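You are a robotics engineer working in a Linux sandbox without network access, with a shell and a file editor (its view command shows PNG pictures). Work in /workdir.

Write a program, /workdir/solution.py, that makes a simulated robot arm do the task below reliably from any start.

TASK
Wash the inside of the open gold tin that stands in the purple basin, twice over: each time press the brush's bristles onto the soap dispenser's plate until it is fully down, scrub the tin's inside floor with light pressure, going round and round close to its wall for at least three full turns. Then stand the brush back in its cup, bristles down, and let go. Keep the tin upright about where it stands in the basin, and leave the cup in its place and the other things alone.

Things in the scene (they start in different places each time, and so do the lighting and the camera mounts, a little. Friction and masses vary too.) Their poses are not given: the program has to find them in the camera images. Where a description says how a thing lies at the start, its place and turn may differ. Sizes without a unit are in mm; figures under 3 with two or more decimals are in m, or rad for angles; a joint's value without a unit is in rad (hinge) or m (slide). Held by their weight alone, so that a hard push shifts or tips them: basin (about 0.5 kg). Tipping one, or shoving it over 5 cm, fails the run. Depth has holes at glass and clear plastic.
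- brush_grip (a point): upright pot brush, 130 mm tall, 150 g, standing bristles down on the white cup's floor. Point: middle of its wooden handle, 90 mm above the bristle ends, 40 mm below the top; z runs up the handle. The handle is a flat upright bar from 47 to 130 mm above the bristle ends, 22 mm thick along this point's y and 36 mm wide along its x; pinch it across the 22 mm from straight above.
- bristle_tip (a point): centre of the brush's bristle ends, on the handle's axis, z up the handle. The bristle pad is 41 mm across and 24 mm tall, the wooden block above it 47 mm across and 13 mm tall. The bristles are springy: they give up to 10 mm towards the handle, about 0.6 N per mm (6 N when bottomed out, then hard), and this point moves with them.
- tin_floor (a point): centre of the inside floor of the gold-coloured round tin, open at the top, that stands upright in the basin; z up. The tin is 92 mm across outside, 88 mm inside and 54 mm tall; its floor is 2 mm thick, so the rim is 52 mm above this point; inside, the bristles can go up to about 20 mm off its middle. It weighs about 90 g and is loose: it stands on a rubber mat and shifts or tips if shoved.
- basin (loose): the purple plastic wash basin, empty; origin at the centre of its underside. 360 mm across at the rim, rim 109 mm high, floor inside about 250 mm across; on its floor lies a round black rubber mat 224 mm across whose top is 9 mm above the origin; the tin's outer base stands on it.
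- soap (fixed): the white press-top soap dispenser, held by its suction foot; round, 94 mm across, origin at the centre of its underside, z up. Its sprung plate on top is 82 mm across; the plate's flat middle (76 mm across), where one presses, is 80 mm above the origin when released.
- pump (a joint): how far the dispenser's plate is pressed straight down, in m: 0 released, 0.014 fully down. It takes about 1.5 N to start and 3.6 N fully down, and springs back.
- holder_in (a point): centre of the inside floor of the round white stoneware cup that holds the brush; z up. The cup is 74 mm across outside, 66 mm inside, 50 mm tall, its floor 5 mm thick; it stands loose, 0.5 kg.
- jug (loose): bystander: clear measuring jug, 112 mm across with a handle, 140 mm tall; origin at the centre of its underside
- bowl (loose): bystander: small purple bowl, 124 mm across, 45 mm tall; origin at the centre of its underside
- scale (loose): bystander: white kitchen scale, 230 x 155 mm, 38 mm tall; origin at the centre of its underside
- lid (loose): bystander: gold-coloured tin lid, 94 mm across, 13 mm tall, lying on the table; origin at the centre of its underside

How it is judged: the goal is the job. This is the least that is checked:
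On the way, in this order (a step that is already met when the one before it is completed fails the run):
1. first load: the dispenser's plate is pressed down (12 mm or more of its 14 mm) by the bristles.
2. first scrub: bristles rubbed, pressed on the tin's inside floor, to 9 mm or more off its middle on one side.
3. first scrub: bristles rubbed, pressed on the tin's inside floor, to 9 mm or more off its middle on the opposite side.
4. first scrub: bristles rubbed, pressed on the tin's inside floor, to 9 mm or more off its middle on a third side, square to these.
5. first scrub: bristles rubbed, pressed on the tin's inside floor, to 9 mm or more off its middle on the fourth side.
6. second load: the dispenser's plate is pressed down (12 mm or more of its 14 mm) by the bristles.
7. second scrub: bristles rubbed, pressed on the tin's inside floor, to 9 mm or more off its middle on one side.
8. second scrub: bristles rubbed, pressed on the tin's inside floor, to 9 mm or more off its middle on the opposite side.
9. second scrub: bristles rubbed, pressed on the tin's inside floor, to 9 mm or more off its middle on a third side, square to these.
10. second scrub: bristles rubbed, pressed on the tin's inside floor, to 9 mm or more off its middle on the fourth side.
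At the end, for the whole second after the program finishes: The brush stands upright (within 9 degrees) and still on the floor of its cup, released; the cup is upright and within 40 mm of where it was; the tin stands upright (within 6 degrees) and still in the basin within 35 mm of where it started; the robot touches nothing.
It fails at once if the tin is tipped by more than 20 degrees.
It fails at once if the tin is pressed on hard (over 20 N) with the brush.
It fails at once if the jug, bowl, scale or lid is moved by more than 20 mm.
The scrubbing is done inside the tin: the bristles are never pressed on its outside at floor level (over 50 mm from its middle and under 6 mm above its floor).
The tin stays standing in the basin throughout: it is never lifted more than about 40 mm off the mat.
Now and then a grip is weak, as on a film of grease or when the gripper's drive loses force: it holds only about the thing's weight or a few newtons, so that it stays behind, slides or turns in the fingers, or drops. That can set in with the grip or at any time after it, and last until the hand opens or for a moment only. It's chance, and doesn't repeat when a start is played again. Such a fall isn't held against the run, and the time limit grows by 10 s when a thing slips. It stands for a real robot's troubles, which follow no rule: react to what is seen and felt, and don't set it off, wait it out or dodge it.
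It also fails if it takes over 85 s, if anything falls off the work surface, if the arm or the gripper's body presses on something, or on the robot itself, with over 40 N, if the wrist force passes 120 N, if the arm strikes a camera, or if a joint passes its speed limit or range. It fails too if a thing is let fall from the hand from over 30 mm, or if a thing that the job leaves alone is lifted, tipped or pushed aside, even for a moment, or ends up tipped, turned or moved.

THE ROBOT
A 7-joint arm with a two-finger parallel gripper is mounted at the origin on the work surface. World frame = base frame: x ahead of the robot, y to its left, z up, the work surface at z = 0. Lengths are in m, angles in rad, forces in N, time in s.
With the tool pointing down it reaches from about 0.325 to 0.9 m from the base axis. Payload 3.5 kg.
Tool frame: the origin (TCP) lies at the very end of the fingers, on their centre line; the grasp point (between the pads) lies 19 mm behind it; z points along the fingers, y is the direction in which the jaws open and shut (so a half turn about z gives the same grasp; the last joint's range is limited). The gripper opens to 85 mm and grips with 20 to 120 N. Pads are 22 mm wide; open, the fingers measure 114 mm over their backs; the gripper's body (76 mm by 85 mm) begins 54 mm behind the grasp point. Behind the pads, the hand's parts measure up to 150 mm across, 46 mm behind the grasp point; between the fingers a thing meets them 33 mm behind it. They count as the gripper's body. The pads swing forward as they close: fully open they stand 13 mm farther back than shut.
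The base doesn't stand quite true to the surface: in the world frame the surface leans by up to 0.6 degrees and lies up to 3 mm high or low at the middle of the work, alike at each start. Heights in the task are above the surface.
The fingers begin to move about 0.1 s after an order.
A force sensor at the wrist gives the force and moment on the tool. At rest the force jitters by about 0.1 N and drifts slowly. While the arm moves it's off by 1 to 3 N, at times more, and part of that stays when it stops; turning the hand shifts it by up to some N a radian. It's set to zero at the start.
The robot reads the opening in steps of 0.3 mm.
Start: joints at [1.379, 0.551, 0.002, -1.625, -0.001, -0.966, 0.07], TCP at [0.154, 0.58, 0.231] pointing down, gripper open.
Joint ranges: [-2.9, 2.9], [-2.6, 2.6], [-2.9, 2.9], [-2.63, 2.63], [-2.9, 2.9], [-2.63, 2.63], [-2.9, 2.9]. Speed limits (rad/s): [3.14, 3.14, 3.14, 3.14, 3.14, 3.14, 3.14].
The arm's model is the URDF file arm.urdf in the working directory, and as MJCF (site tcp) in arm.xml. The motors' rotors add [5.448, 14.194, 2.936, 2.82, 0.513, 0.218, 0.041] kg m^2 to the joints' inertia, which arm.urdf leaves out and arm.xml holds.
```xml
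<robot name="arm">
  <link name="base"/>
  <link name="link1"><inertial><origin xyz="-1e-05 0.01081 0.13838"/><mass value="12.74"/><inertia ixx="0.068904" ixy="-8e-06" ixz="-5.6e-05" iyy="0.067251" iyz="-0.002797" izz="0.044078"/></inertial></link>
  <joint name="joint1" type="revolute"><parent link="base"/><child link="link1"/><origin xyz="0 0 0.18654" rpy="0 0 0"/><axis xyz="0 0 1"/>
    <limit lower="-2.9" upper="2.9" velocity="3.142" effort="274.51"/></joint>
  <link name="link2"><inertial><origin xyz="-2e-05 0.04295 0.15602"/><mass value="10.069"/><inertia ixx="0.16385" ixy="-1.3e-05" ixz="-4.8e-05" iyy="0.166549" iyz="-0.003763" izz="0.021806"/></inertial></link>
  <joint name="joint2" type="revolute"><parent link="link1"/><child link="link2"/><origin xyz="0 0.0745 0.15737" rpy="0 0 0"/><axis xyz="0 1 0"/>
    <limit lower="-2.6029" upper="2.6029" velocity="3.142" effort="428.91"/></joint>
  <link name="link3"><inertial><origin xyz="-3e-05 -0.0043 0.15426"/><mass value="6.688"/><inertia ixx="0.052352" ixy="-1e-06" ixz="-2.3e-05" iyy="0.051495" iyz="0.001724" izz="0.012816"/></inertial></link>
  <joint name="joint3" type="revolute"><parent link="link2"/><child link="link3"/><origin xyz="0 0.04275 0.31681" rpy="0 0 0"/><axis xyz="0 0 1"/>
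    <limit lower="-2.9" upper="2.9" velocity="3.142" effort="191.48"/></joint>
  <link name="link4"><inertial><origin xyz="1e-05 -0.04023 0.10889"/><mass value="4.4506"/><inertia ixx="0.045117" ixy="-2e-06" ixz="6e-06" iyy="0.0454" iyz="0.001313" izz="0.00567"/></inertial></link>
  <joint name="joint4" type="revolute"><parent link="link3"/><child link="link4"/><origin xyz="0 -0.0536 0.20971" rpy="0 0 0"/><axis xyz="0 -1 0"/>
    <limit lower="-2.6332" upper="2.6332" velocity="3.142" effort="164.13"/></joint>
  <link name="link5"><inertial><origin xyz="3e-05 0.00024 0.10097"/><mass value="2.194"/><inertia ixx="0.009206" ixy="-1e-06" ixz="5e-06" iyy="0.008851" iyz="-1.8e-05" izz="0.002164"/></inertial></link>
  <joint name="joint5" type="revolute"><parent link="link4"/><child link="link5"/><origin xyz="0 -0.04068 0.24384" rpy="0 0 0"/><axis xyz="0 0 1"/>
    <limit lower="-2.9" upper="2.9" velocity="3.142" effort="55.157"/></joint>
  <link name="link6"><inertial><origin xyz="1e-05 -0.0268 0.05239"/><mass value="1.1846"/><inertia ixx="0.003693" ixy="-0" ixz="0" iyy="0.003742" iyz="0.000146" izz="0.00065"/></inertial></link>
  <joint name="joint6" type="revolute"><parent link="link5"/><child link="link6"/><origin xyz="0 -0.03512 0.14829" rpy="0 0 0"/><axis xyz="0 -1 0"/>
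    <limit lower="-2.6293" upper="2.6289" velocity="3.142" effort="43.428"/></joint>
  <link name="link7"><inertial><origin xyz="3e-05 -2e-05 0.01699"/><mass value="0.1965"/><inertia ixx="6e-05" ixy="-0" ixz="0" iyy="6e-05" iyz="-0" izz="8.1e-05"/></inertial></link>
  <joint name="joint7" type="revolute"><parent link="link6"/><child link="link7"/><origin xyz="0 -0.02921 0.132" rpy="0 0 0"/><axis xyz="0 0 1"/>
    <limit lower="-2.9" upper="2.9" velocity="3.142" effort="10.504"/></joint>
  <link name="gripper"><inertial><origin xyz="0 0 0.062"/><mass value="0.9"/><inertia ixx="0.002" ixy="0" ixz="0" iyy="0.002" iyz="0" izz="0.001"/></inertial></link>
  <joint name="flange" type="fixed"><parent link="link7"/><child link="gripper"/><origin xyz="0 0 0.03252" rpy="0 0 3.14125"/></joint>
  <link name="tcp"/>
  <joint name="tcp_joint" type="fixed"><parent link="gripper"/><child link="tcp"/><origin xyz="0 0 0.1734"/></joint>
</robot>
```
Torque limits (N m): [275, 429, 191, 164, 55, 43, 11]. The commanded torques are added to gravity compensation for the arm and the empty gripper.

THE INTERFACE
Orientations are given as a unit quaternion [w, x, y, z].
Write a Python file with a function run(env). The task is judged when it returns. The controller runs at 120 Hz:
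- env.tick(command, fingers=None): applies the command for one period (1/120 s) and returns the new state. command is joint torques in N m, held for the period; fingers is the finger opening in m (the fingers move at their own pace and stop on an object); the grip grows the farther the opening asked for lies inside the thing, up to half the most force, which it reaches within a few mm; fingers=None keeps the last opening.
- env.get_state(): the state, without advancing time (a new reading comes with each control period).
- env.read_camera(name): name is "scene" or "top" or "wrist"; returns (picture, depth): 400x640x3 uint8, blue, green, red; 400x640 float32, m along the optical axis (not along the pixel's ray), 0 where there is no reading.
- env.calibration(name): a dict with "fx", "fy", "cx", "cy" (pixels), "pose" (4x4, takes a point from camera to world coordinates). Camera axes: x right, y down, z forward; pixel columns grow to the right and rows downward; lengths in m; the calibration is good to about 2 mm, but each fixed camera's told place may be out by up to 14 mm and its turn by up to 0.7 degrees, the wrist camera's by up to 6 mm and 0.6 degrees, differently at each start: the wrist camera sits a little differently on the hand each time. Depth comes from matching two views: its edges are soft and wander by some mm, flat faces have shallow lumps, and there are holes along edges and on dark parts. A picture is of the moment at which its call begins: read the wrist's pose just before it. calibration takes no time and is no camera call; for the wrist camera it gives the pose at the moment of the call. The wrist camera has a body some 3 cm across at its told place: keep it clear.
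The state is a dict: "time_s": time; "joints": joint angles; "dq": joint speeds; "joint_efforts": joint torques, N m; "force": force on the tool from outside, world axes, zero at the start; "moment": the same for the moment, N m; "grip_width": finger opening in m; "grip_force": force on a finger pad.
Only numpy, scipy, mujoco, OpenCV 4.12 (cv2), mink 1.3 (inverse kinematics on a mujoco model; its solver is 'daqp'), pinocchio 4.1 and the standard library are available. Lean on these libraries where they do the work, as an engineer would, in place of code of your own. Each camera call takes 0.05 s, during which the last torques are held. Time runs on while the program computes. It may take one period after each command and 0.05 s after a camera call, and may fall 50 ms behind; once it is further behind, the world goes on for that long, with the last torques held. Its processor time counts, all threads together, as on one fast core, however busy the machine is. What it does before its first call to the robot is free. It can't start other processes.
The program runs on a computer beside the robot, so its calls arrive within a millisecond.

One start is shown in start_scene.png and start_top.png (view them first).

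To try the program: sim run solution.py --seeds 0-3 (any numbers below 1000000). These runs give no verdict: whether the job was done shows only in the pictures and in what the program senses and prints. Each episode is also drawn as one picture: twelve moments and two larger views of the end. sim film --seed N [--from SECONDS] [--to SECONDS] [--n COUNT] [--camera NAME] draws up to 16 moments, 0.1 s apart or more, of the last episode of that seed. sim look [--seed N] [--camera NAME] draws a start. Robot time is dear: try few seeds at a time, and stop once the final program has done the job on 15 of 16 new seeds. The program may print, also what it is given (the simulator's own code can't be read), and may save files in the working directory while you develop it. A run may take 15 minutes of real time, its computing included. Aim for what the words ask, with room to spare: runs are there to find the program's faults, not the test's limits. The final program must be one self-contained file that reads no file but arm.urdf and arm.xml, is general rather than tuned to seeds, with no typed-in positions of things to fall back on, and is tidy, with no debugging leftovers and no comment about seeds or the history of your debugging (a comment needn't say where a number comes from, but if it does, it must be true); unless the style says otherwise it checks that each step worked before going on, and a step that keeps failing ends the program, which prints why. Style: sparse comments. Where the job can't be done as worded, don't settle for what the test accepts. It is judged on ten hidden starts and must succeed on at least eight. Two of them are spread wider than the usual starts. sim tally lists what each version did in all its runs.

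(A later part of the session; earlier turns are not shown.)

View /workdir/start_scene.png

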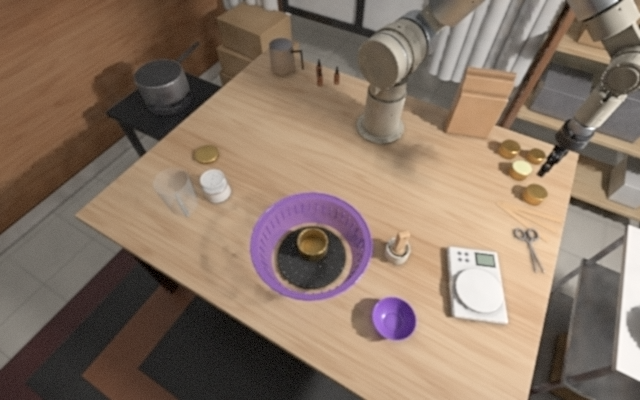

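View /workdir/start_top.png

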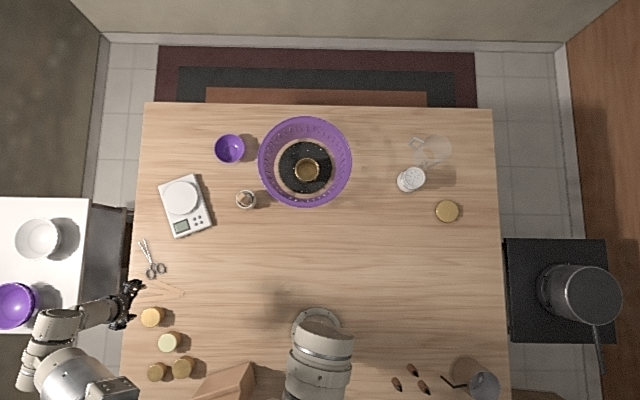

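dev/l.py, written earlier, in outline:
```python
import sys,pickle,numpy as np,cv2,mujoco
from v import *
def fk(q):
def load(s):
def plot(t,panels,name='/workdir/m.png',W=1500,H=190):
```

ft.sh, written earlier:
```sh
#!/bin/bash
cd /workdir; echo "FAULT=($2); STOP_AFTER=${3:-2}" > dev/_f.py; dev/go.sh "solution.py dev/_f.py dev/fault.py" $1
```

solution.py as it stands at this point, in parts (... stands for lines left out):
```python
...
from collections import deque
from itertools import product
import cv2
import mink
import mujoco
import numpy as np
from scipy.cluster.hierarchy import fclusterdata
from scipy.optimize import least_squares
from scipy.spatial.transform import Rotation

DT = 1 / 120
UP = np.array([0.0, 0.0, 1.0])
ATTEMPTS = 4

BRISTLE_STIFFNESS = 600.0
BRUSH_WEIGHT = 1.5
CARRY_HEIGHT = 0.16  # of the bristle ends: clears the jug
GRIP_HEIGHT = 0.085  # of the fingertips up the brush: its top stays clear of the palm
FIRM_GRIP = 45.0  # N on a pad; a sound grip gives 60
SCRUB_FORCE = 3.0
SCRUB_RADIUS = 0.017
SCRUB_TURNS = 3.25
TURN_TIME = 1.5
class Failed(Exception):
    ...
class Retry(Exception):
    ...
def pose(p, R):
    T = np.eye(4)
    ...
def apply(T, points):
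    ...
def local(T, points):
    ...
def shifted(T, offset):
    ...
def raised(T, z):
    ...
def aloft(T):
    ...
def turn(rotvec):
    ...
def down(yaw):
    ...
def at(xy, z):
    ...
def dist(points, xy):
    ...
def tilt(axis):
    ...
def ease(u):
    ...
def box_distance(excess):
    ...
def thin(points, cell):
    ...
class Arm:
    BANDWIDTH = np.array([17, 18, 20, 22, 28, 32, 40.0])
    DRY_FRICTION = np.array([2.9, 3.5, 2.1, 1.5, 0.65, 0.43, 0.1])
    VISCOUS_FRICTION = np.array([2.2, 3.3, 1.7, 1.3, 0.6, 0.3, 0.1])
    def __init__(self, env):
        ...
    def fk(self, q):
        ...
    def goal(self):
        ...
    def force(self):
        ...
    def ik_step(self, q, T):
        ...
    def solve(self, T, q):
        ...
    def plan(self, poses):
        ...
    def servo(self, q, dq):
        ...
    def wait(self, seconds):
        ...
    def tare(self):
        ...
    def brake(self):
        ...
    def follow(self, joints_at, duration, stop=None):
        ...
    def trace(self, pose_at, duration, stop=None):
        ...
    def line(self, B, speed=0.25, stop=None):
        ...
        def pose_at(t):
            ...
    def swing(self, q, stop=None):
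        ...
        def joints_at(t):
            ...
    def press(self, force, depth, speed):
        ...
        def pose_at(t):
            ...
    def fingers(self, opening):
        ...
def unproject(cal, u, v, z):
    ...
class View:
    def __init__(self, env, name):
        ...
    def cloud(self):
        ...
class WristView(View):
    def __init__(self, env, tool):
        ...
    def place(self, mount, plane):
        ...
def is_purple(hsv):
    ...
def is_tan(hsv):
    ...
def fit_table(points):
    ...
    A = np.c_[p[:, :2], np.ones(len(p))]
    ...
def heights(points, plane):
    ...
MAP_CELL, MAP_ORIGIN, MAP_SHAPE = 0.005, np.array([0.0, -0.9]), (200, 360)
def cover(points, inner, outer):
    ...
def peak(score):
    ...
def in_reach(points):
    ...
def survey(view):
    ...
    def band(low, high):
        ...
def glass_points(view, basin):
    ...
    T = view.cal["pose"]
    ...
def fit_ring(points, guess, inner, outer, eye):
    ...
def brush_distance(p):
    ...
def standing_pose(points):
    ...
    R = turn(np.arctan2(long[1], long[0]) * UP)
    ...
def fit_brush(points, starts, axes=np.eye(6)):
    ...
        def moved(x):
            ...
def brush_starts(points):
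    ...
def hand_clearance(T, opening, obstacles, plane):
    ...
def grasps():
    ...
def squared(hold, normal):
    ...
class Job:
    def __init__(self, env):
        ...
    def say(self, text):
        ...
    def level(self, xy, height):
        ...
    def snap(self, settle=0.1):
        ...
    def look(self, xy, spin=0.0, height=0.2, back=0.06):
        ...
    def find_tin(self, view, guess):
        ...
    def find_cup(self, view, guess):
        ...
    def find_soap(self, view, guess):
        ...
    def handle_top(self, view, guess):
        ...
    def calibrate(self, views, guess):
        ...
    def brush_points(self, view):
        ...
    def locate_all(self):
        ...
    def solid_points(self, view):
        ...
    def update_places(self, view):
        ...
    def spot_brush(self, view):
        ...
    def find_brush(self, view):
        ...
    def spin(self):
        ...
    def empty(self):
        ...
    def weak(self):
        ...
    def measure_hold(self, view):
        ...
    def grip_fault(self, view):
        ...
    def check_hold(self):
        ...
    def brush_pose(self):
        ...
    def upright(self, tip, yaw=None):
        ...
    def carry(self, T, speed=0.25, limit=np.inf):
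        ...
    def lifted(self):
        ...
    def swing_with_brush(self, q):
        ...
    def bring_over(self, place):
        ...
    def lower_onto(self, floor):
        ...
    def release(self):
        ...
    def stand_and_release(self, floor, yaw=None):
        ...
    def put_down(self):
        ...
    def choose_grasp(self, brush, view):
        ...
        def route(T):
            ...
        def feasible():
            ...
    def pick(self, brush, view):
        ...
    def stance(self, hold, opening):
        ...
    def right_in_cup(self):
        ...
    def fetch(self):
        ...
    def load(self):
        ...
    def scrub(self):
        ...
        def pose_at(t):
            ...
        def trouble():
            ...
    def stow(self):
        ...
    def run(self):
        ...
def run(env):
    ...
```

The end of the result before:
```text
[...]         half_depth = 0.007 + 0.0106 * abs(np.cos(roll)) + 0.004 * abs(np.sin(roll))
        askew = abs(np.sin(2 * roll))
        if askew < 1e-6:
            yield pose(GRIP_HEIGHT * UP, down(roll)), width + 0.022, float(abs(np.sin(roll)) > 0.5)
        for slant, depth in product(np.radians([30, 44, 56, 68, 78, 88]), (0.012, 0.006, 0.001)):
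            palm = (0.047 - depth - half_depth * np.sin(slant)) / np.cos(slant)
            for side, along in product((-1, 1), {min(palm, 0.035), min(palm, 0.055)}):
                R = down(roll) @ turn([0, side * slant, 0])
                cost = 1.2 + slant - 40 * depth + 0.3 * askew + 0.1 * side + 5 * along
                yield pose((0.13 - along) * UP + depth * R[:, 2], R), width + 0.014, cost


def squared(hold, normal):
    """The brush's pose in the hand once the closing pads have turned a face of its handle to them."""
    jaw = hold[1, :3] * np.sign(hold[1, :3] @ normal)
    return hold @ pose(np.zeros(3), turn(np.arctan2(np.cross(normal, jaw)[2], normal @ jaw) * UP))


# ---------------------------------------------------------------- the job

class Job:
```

```bash
cd /workdir; sim run solution.py --seeds 100-103
```

```text
seed 100: ran (53.83 s, 0.38 s of it while the program computed)
  peaks (forces smoothed over 0.04 s; joint_speed as a share of its limit): {'wrist_N': 4.06, 'joint_speed': 0.77}
  printed:
     11.3 s  brush in hand
     16.6 s  plate pressed 13.9 mm with 5.3 N
     28.7 s  scrubbed 3.25 turns, pressing with 2.8 N; the tin is 0 mm from where it stood
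     33.8 s  plate pressed 13.9 mm with 5.8 N
     45.5 s  scrubbed 3.25 turns, pressing with 2.7 N; the tin is 0 mm from where it stood
     52.3 s  brush stands in its cup, 0 mm off its middle
     52.3 s  done
seed 101: ran (53.89 s, 0.35 s of it while the program computed)
  peaks (forces smoothed over 0.04 s; joint_speed as a share of its limit): {'wrist_N': 4.19, 'joint_speed': 0.77}
  printed:
     11.8 s  brush in hand
     17.1 s  plate pressed 14.0 mm with 5.7 N
     29.0 s  scrubbed 3.25 turns, pressing with 2.4 N; the tin is 1 mm from where it stood
     33.9 s  plate pressed 14.0 mm with 5.1 N
     45.9 s  scrubbed 3.25 turns, pressing with 3.1 N; the tin is 1 mm from where it stood
     52.4 s  brush stands in its cup, 1 mm off its middle
     52.4 s  done
seed 102: ran (52.81 s, 0.26 s of it while the program computed)
  peaks (forces smoothed over 0.04 s; joint_speed as a share of its limit): {'wrist_N': 4.44, 'joint_speed': 0.77}
  printed:
     10.5 s  brush in hand
     16.1 s  plate pressed 14.2 mm with 5.1 N
     27.7 s  scrubbed 3.25 turns, pressing with 3.0 N; the tin is 1 mm from where it stood
     32.5 s  plate pressed 14.2 mm with 5.5 N
     44.1 s  scrubbed 3.25 turns, pressing with 3.3 N; the tin is 1 mm from where it stood
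     51.3 s  brush stands in its cup, 0 mm off its middle
     51.3 s  done
seed 103: ran (53.92 s, 0.36 s of it while the program computed)
  peaks (forces smoothed over 0.04 s; joint_speed as a share of its limit): {'wrist_N': 3.73, 'joint_speed': 0.77}
  printed:
     11.8 s  brush in hand
     17.3 s  plate pressed 14.1 mm with 4.9 N
     29.2 s  scrubbed 3.25 turns, pressing with 3.1 N; the tin is 1 mm from where it stood
     33.9 s  plate pressed 14.1 mm with 5.2 N
     45.5 s  scrubbed 3.25 turns, pressing with 3.1 N; the tin is 1 mm from where it stood
     52.4 s  brush stands in its cup, 1 mm off its middle
     52.4 s  done
seed 100 drawn, picture: /workdir/pics/film_30_100.png
seed 101 drawn, picture: /workdir/pics/film_30_101.png
seed 102 drawn, picture: /workdir/pics/film_30_102.png
seed 103 drawn, picture: /workdir/pics/film_30_103.png
4 run
```

```bash
cd /workdir; sim film --seed 101 --from 22.5 --to 24.0 --n 12 --camera wrist; sim run solution.py --seeds 104-107
```

```text
picture: /workdir/pics/part_1_101.png
seed 104: ran (53.85 s, 0.46 s of it while the program computed)
  peaks (forces smoothed over 0.04 s; joint_speed as a share of its limit): {'wrist_N': 4.35, 'joint_speed': 0.77}
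  printed:
     11.7 s  brush in hand
     17.4 s  plate pressed 14.1 mm with 5.4 N
     29.0 s  scrubbed 3.25 turns, pressing with 2.8 N; the tin is 1 mm from where it stood
     34.1 s  plate pressed 14.1 mm with 4.8 N
     45.6 s  scrubbed 3.25 turns, pressing with 3.0 N; the tin is 1 mm from where it stood
     52.3 s  brush stands in its cup, 1 mm off its middle
     52.3 s  done
seed 105: ran (52.19 s, 0.34 s of it while the program computed)
  peaks (forces smoothed over 0.04 s; joint_speed as a share of its limit): {'wrist_N': 4.17, 'joint_speed': 0.77}
  printed:
     10.4 s  brush in hand
     15.9 s  plate pressed 14.1 mm with 5.6 N
     27.8 s  scrubbed 3.25 turns, pressing with 3.0 N; the tin is 1 mm from where it stood
     32.6 s  plate pressed 14.1 mm with 5.2 N
     43.9 s  scrubbed 3.25 turns, pressing with 2.9 N; the tin is 1 mm from where it stood
     50.7 s  brush stands in its cup, 0 mm off its middle
     50.7 s  done
seed 106: ran (54.49 s, 0.45 s of it while the program computed)
  peaks (forces smoothed over 0.04 s; joint_speed as a share of its limit): {'wrist_N': 3.82, 'joint_speed': 0.77}
  printed:
     11.6 s  brush in hand
     17.2 s  plate pressed 14.2 mm with 5.5 N
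     28.9 s  scrubbed 3.25 turns, pressing with 3.3 N; the tin is 0 mm from where it stood
     33.9 s  plate pressed 14.2 mm with 5.5 N
     46.0 s  scrubbed 3.25 turns, pressing with 2.7 N; the tin is 0 mm from where it stood
     53.0 s  brush stands in its cup, 0 mm off its middle
     53.0 s  done
seed 107: ran (55.44 s, 0.39 s of it while the program computed)
  peaks (forces smoothed over 0.04 s; joint_speed as a share of its limit): {'wrist_N': 3.91, 'joint_speed': 0.77}
  printed:
     12.3 s  brush in hand
     17.9 s  plate pressed 13.8 mm with 4.9 N
     30.1 s  scrubbed 3.25 turns, pressing with 3.0 N; the tin is 1 mm from where it stood
     35.1 s  plate pressed 13.7 mm with 5.1 N
     46.9 s  scrubbed 3.25 turns, pressing with 3.0 N; the tin is 1 mm from where it stood
     53.9 s  brush stands in its cup, 2 mm off its middle
     53.9 s  done
seed 104 drawn, picture: /workdir/pics/film_34_104.png
seed 105 drawn, picture: /workdir/pics/film_34_105.png
seed 106 drawn, picture: /workdir/pics/film_34_106.png
seed 107 drawn, picture: /workdir/pics/film_34_107.png
4 run
```

View /workdir/pics/part_1_101.png

```bash
cd /workdir; sim run solution.py --seeds 108-111
```

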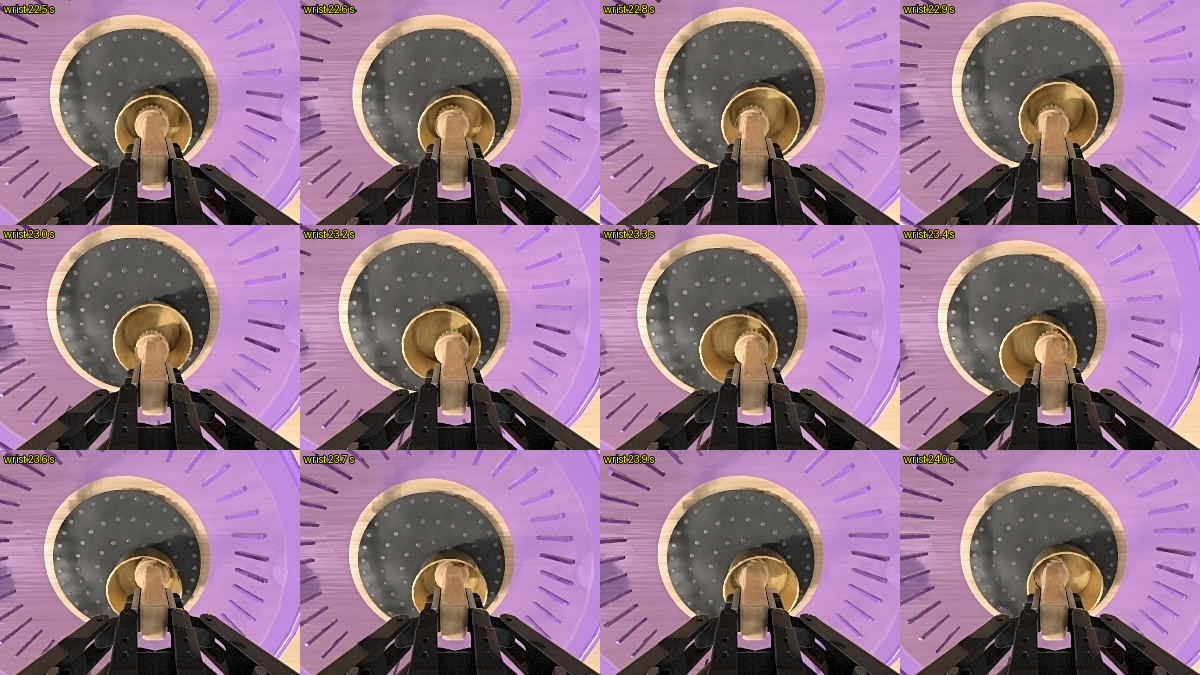

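```text
seed 108: ran (58.45 s, 0.53 s of it while the program computed)
  peaks (forces smoothed over 0.04 s; joint_speed as a share of its limit): {'wrist_N': 3.6, 'joint_speed': 0.77}
  printed:
     12.9 s  load: the grip has gone weak
     16.0 s  brush in hand
     21.2 s  plate pressed 14.2 mm with 5.4 N
     33.2 s  scrubbed 3.25 turns, pressing with 2.7 N; the tin is 1 mm from where it stood
     38.4 s  plate pressed 14.2 mm with 4.9 N
     50.3 s  scrubbed 3.25 turns, pressing with 2.8 N; the tin is 1 mm from where it stood
     56.9 s  brush stands in its cup, 0 mm off its middle
     56.9 s  done
seed 109: ran (52.83 s, 0.42 s of it while the program computed)
  peaks (forces smoothed over 0.04 s; joint_speed as a share of its limit): {'wrist_N': 4.49, 'joint_speed': 0.77}
  printed:
     11.1 s  brush in hand
     16.5 s  plate pressed 14.1 mm with 6.1 N
     28.2 s  scrubbed 3.25 turns, pressing with 2.6 N; the tin is 1 mm from where it stood
     33.1 s  plate pressed 14.1 mm with 5.0 N
     44.7 s  scrubbed 3.25 turns, pressing with 2.6 N; the tin is 1 mm from where it stood
     51.3 s  brush stands in its cup, 1 mm off its middle
     51.3 s  done
seed 110: ran (53.2 s, 0.41 s of it while the program computed)
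  peaks (forces smoothed over 0.04 s; joint_speed as a share of its limit): {'wrist_N': 3.5, 'joint_speed': 0.77}
  printed:
     11.3 s  brush in hand
     16.8 s  plate pressed 14.1 mm with 5.3 N
     28.6 s  scrubbed 3.25 turns, pressing with 2.8 N; the tin is 1 mm from where it stood
     33.5 s  plate pressed 14.1 mm with 5.6 N
     45.0 s  scrubbed 3.25 turns, pressing with 2.8 N; the tin is 1 mm from where it stood
     51.7 s  brush stands in its cup, 1 mm off its middle
     51.7 s  done
seed 111: ran (53.98 s, 0.33 s of it while the program computed)
  peaks (forces smoothed over 0.04 s; joint_speed as a share of its limit): {'wrist_N': 4.66, 'joint_speed': 0.77}
  printed:
     12.1 s  brush in hand
     17.5 s  plate pressed 13.9 mm with 5.5 N
     29.2 s  scrubbed 3.25 turns, pressing with 3.3 N; the tin is 1 mm from where it stood
     34.2 s  plate pressed 13.9 mm with 5.1 N
     46.0 s  scrubbed 3.25 turns, pressing with 2.4 N; the tin is 1 mm from where it stood
     52.5 s  brush stands in its cup, 1 mm off its middle
     52.5 s  done
seed 108 drawn, picture: /workdir/pics/film_38_108.png
seed 109 drawn, picture: /workdir/pics/film_38_109.png
seed 110 drawn, picture: /workdir/pics/film_38_110.png
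seed 111 drawn, picture: /workdir/pics/film_38_111.png
4 run
```

```bash
cd /workdir; sim run solution.py --seeds 112-115; sim tally solution.py; python3 - <<'E'
import cv2,glob,numpy as np
o=[]
for s in range(100,116):
    im=cv2.imread(sorted(glob.glob(f'pics/film_*_{s}.png'))[-1])
    a=np.hstack([im[0:225,0:300],im[450:675,900:1200],cv2.resize(im[675:,:600],(300,225))]);o.append(cv2.resize(a,None,fx=.85,fy=.85,interpolation=cv2.INTER_AREA))
cv2.imwrite('m.png',np.vstack([np.hstack(o[i:i+2]) for i in range(0,16,2)]))
E
```

View /workdir/m.png

```text
seed 112: ran (53.22 s, 0.38 s of it while the program computed)
  peaks (forces smoothed over 0.04 s; joint_speed as a share of its limit): {'wrist_N': 4.09, 'joint_speed': 0.77}
  printed:
     11.4 s  brush in hand
     16.9 s  plate pressed 14.1 mm with 5.4 N
     28.5 s  scrubbed 3.25 turns, pressing with 2.8 N; the tin is 1 mm from where it stood
     33.3 s  plate pressed 14.1 mm with 5.2 N
     45.0 s  scrubbed 3.25 turns, pressing with 2.6 N; the tin is 1 mm from where it stood
     51.7 s  brush stands in its cup, 1 mm off its middle
     51.7 s  done
seed 113: ran (53.98 s, 0.42 s of it while the program computed)
  peaks (forces smoothed over 0.04 s; joint_speed as a share of its limit): {'wrist_N': 3.7, 'joint_speed': 0.77}
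  printed:
     11.6 s  brush in hand
     17.1 s  plate pressed 14.0 mm with 5.5 N
     29.1 s  scrubbed 3.25 turns, pressing with 2.5 N; the tin is 0 mm from where it stood
     34.0 s  plate pressed 14.0 mm with 5.5 N
     45.6 s  scrubbed 3.25 turns, pressing with 2.5 N; the tin is 1 mm from where it stood
     52.5 s  brush stands in its cup, 1 mm off its middle
     52.5 s  done
seed 114: ran (68.32 s, 0.82 s of it while the program computed)
  peaks (forces smoothed over 0.04 s; joint_speed as a share of its limit): {'wrist_N': 4.18, 'joint_speed': 0.77}
  printed:
     12.4 s  load: the grip has gone weak
     16.8 s  load: the grip has gone weak
     21.2 s  load: the grip has gone weak
     24.4 s  brush in hand
     30.0 s  plate pressed 14.1 mm with 5.3 N
     42.1 s  scrubbed 3.25 turns, pressing with 3.3 N; the tin is 1 mm from where it stood
     47.7 s  plate pressed 14.1 mm with 5.6 N
     60.0 s  scrubbed 3.25 turns, pressing with 2.7 N; the tin is 1 mm from where it stood
     66.8 s  brush stands in its cup, 1 mm off its middle
     66.8 s  done
seed 115: ran (53.48 s, 0.3 s of it while the program computed)
  peaks (forces smoothed over 0.04 s; joint_speed as a share of its limit): {'wrist_N': 3.71, 'joint_speed': 0.77}
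  printed:
     11.3 s  brush in hand
     16.8 s  plate pressed 13.9 mm with 5.6 N
     28.4 s  scrubbed 3.25 turns, pressing with 2.6 N; the tin is 1 mm from where it stood
     33.1 s  plate pressed 13.9 mm with 5.7 N
     45.0 s  scrubbed 3.25 turns, pressing with 2.8 N; the tin is 1 mm from where it stood
     52.0 s  brush stands in its cup, 2 mm off its middle
     52.0 s  done
seed 112 drawn, picture: /workdir/pics/film_42_112.png
seed 113 drawn, picture: /workdir/pics/film_42_113.png
seed 114 drawn, picture: /workdir/pics/film_42_114.png
seed 115 drawn, picture: /workdir/pics/film_42_115.png
4 run
versions 1-2: 13 runs
version 3, dev/_run.py: 1 runs, on seeds 4; peak wrist force 4 N, highest fall 0 mm, largest shift of a thing to be left alone 0 mm
version 4, dev/_run.py: 1 runs, on seeds 4; peak wrist force 17 N, highest fall 0 mm, largest shift of a thing to be left alone 0 mm
version 5, dev/_run.py: 3 runs, on seeds 7-9; peak wrist force 4 N, highest fall 4 mm, largest shift of a thing to be left alone 0 mm
version 6, dev/_run.py: 1 runs, on seeds 8; peak wrist force 4 N, highest fall 125 mm, largest shift of a thing to be left alone 0 mm
version 7, dev/_run.py: 1 runs, on seeds 8; peak wrist force 4 N, highest fall 141 mm, largest shift of a thing to be left alone 0 mm
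version 8, dev/_run.py: 1 runs, on seeds 9; peak wrist force 5 N, highest fall 104 mm, largest shift of a thing to be left alone 0 mm
version 9, dev/_run.py: 1 runs, on seeds 9; peak wrist force 5 N, highest fall 44 mm, largest shift of a thing to be left alone 2 mm
version 10, dev/_run.py: 1 runs, on seeds 10; peak wrist force 4 N, highest fall 0 mm, largest shift of a thing to be left alone 0 mm
version 11, dev/_run.py: 1 runs, on seeds 10; peak wrist force 3 N, highest fall 0 mm, largest shift of a thing to be left alone 0 mm
version 12, dev/_run.py: 1 runs, on seeds 5; peak wrist force 4 N, highest fall 88 mm, largest shift of a thing to be left alone 1 mm
version 13, dev/_run.py: 1 runs, on seeds 3; peak wrist force 4 N, highest fall 78 mm, largest shift of a thing to be left alone 2 mm
version 14, solution.py as it stands: 16 runs, on seeds 100-115; peak wrist force 5 N, highest fall 0 mm, largest shift of a thing to be left alone 0 mm
```

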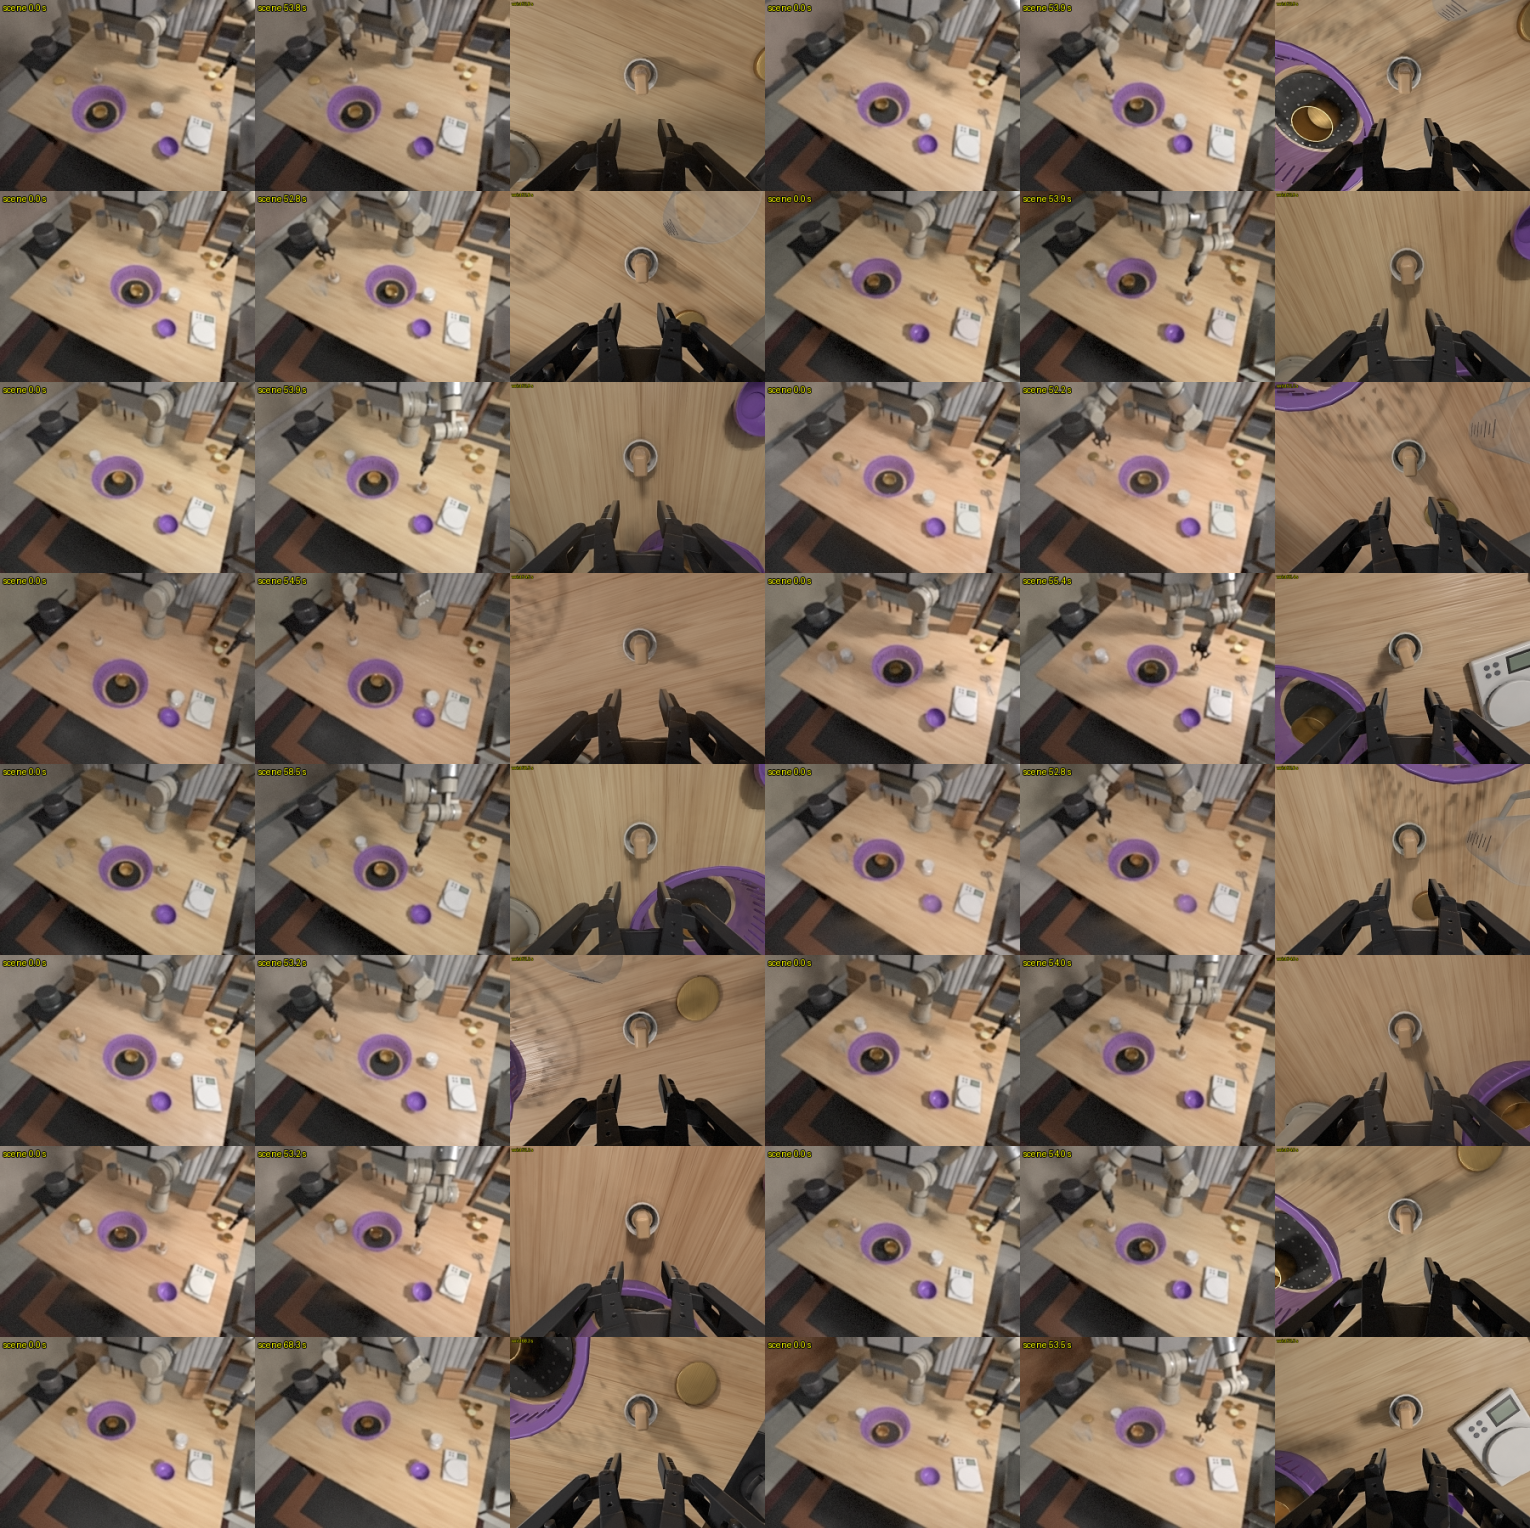

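```bash
cd /workdir; dev/ft.sh 114 "0,0,0" 1; dev/ft.sh 108 "0,0,0" 1; python3 - <<'E'
import sys;sys.path.insert(0,'dev')
from l import *
for s in (114,108):
    L,F=load(s);k=L['t']>10
    plot(L['t'][k],[('z',L['T'][k,2,3]),('gf',L['grip_force'][k]),('w',np.minimum(L['grip_width'][k],.023)),('F',L['force'][k]),('M',L['moment'][k])],f'm{s}.png',H=130)
cv2.imwrite('m.png',np.vstack([cv2.imread('m114.png'),cv2.imread('m108.png')]))
E
```

View /workdir/m.png

```text
seed 114: ran (12.45 s, 0.33 s of it while the program computed)
  peaks (forces smoothed over 0.04 s; joint_speed as a share of its limit): {'wrist_N': 2.16, 'joint_speed': 0.77}
  printed:
      8.1 s  brush at [ 0.398 -0.427 -0.002] axis [0. 0. 1.]
      8.1 s  grasp z [ 0.  0. -1.] (np.float64(0.044), True) q [-0.75  0.58 -0.   -1.71  0.   -0.85 -1.1 ]
     11.1 s  brush in hand
     11.1 s  gave up: test over
seed 114 drawn, picture: /workdir/pics/film_43_114.png
1 run
seed 108: ran (12.95 s, 0.28 s of it while the program computed)
  peaks (forces smoothed over 0.04 s; joint_speed as a share of its limit): {'wrist_N': 2.48, 'joint_speed': 0.77}
  printed:
      8.5 s  brush at [0.427 0.258 0.002] axis [0. 0. 1.]
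      8.5 s  grasp z [ 0.  0. -1.] (np.float64(0.044), True) q [ 0.63  0.46 -0.01 -1.94  0.   -0.74 -0.98]
     11.6 s  brush in hand
     11.6 s  gave up: test over
seed 108 drawn, picture: /workdir/pics/film_44_108.png
1 run
```

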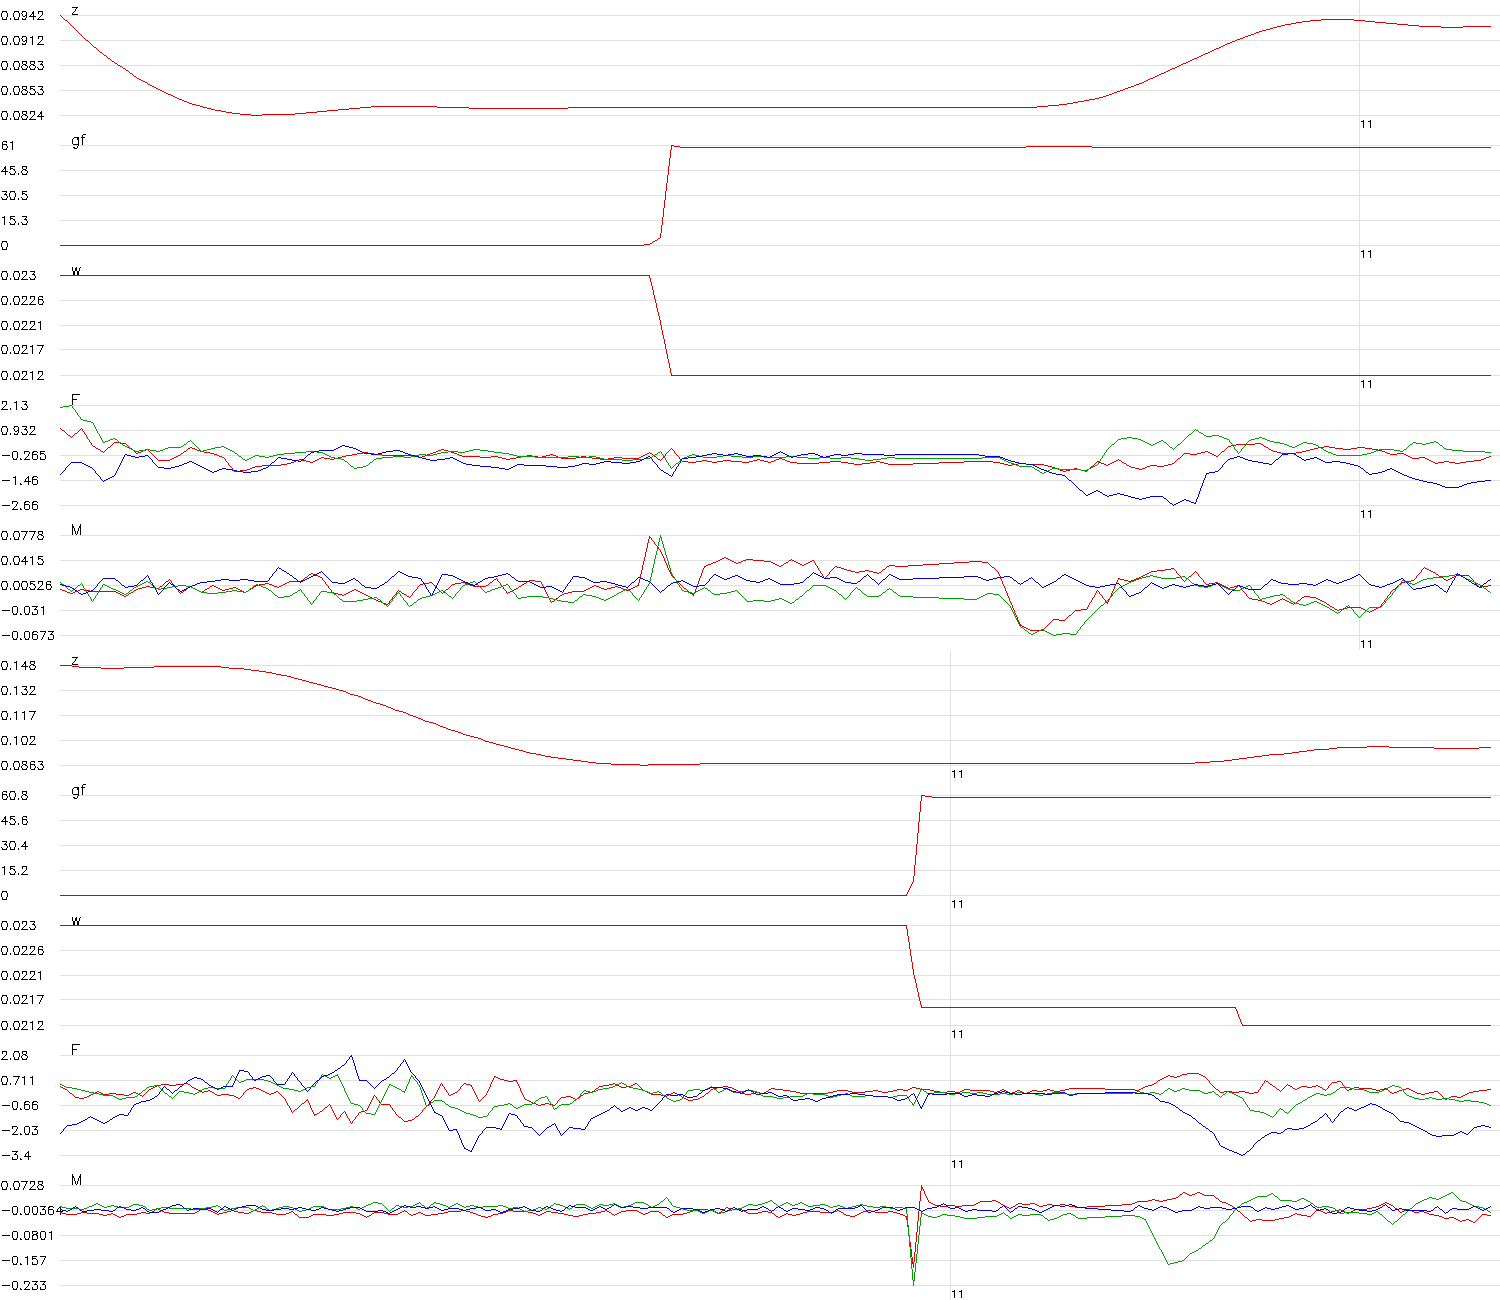

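```bash
cd /workdir; sed -i 's/^ATTEMPTS = 4$/ATTEMPTS = 7/' solution.py; sim run solution.py --seeds 200-203; sim tally solution.py | tail -4; rm -f m*.png
```

```text
seed 200: ran (53.74 s, 0.39 s of it while the program computed)
  peaks (forces smoothed over 0.04 s; joint_speed as a share of its limit): {'wrist_N': 4.37, 'joint_speed': 0.77}
  printed:
     11.3 s  brush in hand
     16.8 s  plate pressed 14.1 mm with 5.7 N
     28.9 s  scrubbed 3.25 turns, pressing with 2.9 N; the tin is 1 mm from where it stood
     33.8 s  plate pressed 14.0 mm with 5.4 N
     45.6 s  scrubbed 3.25 turns, pressing with 3.1 N; the tin is 1 mm from where it stood
     52.2 s  brush stands in its cup, 0 mm off its middle
     52.2 s  done
seed 201: ran (53.45 s, 0.31 s of it while the program computed)
  peaks (forces smoothed over 0.04 s; joint_speed as a share of its limit): {'wrist_N': 3.42, 'joint_speed': 0.77}
  printed:
     11.6 s  brush in hand
     17.0 s  plate pressed 13.8 mm with 4.9 N
     28.6 s  scrubbed 3.25 turns, pressing with 3.0 N; the tin is 0 mm from where it stood
     33.3 s  plate pressed 13.9 mm with 5.4 N
     44.9 s  scrubbed 3.25 turns, pressing with 3.2 N; the tin is 0 mm from where it stood
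     51.9 s  brush stands in its cup, 1 mm off its middle
     51.9 s  done
seed 202: ran (53.68 s, 0.35 s of it while the program computed)
  peaks (forces smoothed over 0.04 s; joint_speed as a share of its limit): {'wrist_N': 3.77, 'joint_speed': 0.77}
  printed:
     10.9 s  brush in hand
     16.5 s  plate pressed 13.9 mm with 5.6 N
     28.6 s  scrubbed 3.25 turns, pressing with 2.6 N; the tin is 1 mm from where it stood
     33.6 s  plate pressed 13.8 mm with 5.4 N
     45.4 s  scrubbed 3.25 turns, pressing with 2.7 N; the tin is 1 mm from where it stood
     52.2 s  brush stands in its cup, 1 mm off its middle
     52.2 s  done
seed 203: ran (55.17 s, 0.31 s of it while the program computed)
  peaks (forces smoothed over 0.04 s; joint_speed as a share of its limit): {'wrist_N': 4.05, 'joint_speed': 0.77}
  printed:
     11.8 s  brush in hand
     17.6 s  plate pressed 13.9 mm with 5.6 N
     29.6 s  scrubbed 3.25 turns, pressing with 3.0 N; the tin is 0 mm from where it stood
     34.6 s  plate pressed 13.9 mm with 4.8 N
     46.5 s  scrubbed 3.25 turns, pressing with 3.0 N; the tin is 0 mm from where it stood
     53.6 s  brush stands in its cup, 1 mm off its middle
     53.6 s  done
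seed 200 drawn, picture: /workdir/pics/film_48_200.png
seed 201 drawn, picture: /workdir/pics/film_48_201.png
seed 202 drawn, picture: /workdir/pics/film_48_202.png
seed 203 drawn, picture: /workdir/pics/film_48_203.png
4 run
version 13, dev/_run.py: 1 runs, on seeds 3; peak wrist force 4 N, highest fall 78 mm, largest shift of a thing to be left alone 2 mm
version 14, solution.py: 16 runs, on seeds 100-115; peak wrist force 5 N, highest fall 0 mm, largest shift of a thing to be left alone 0 mm
version 15, dev/_run.py: 2 runs, on seeds 108,114; peak wrist force 2 N, highest fall 0 mm, largest shift of a thing to be left alone 0 mm
version 16, solution.py as it stands: 4 runs, on seeds 200-203; peak wrist force 4 N, highest fall 0 mm, largest shift of a thing to be left alone 0 mm
```

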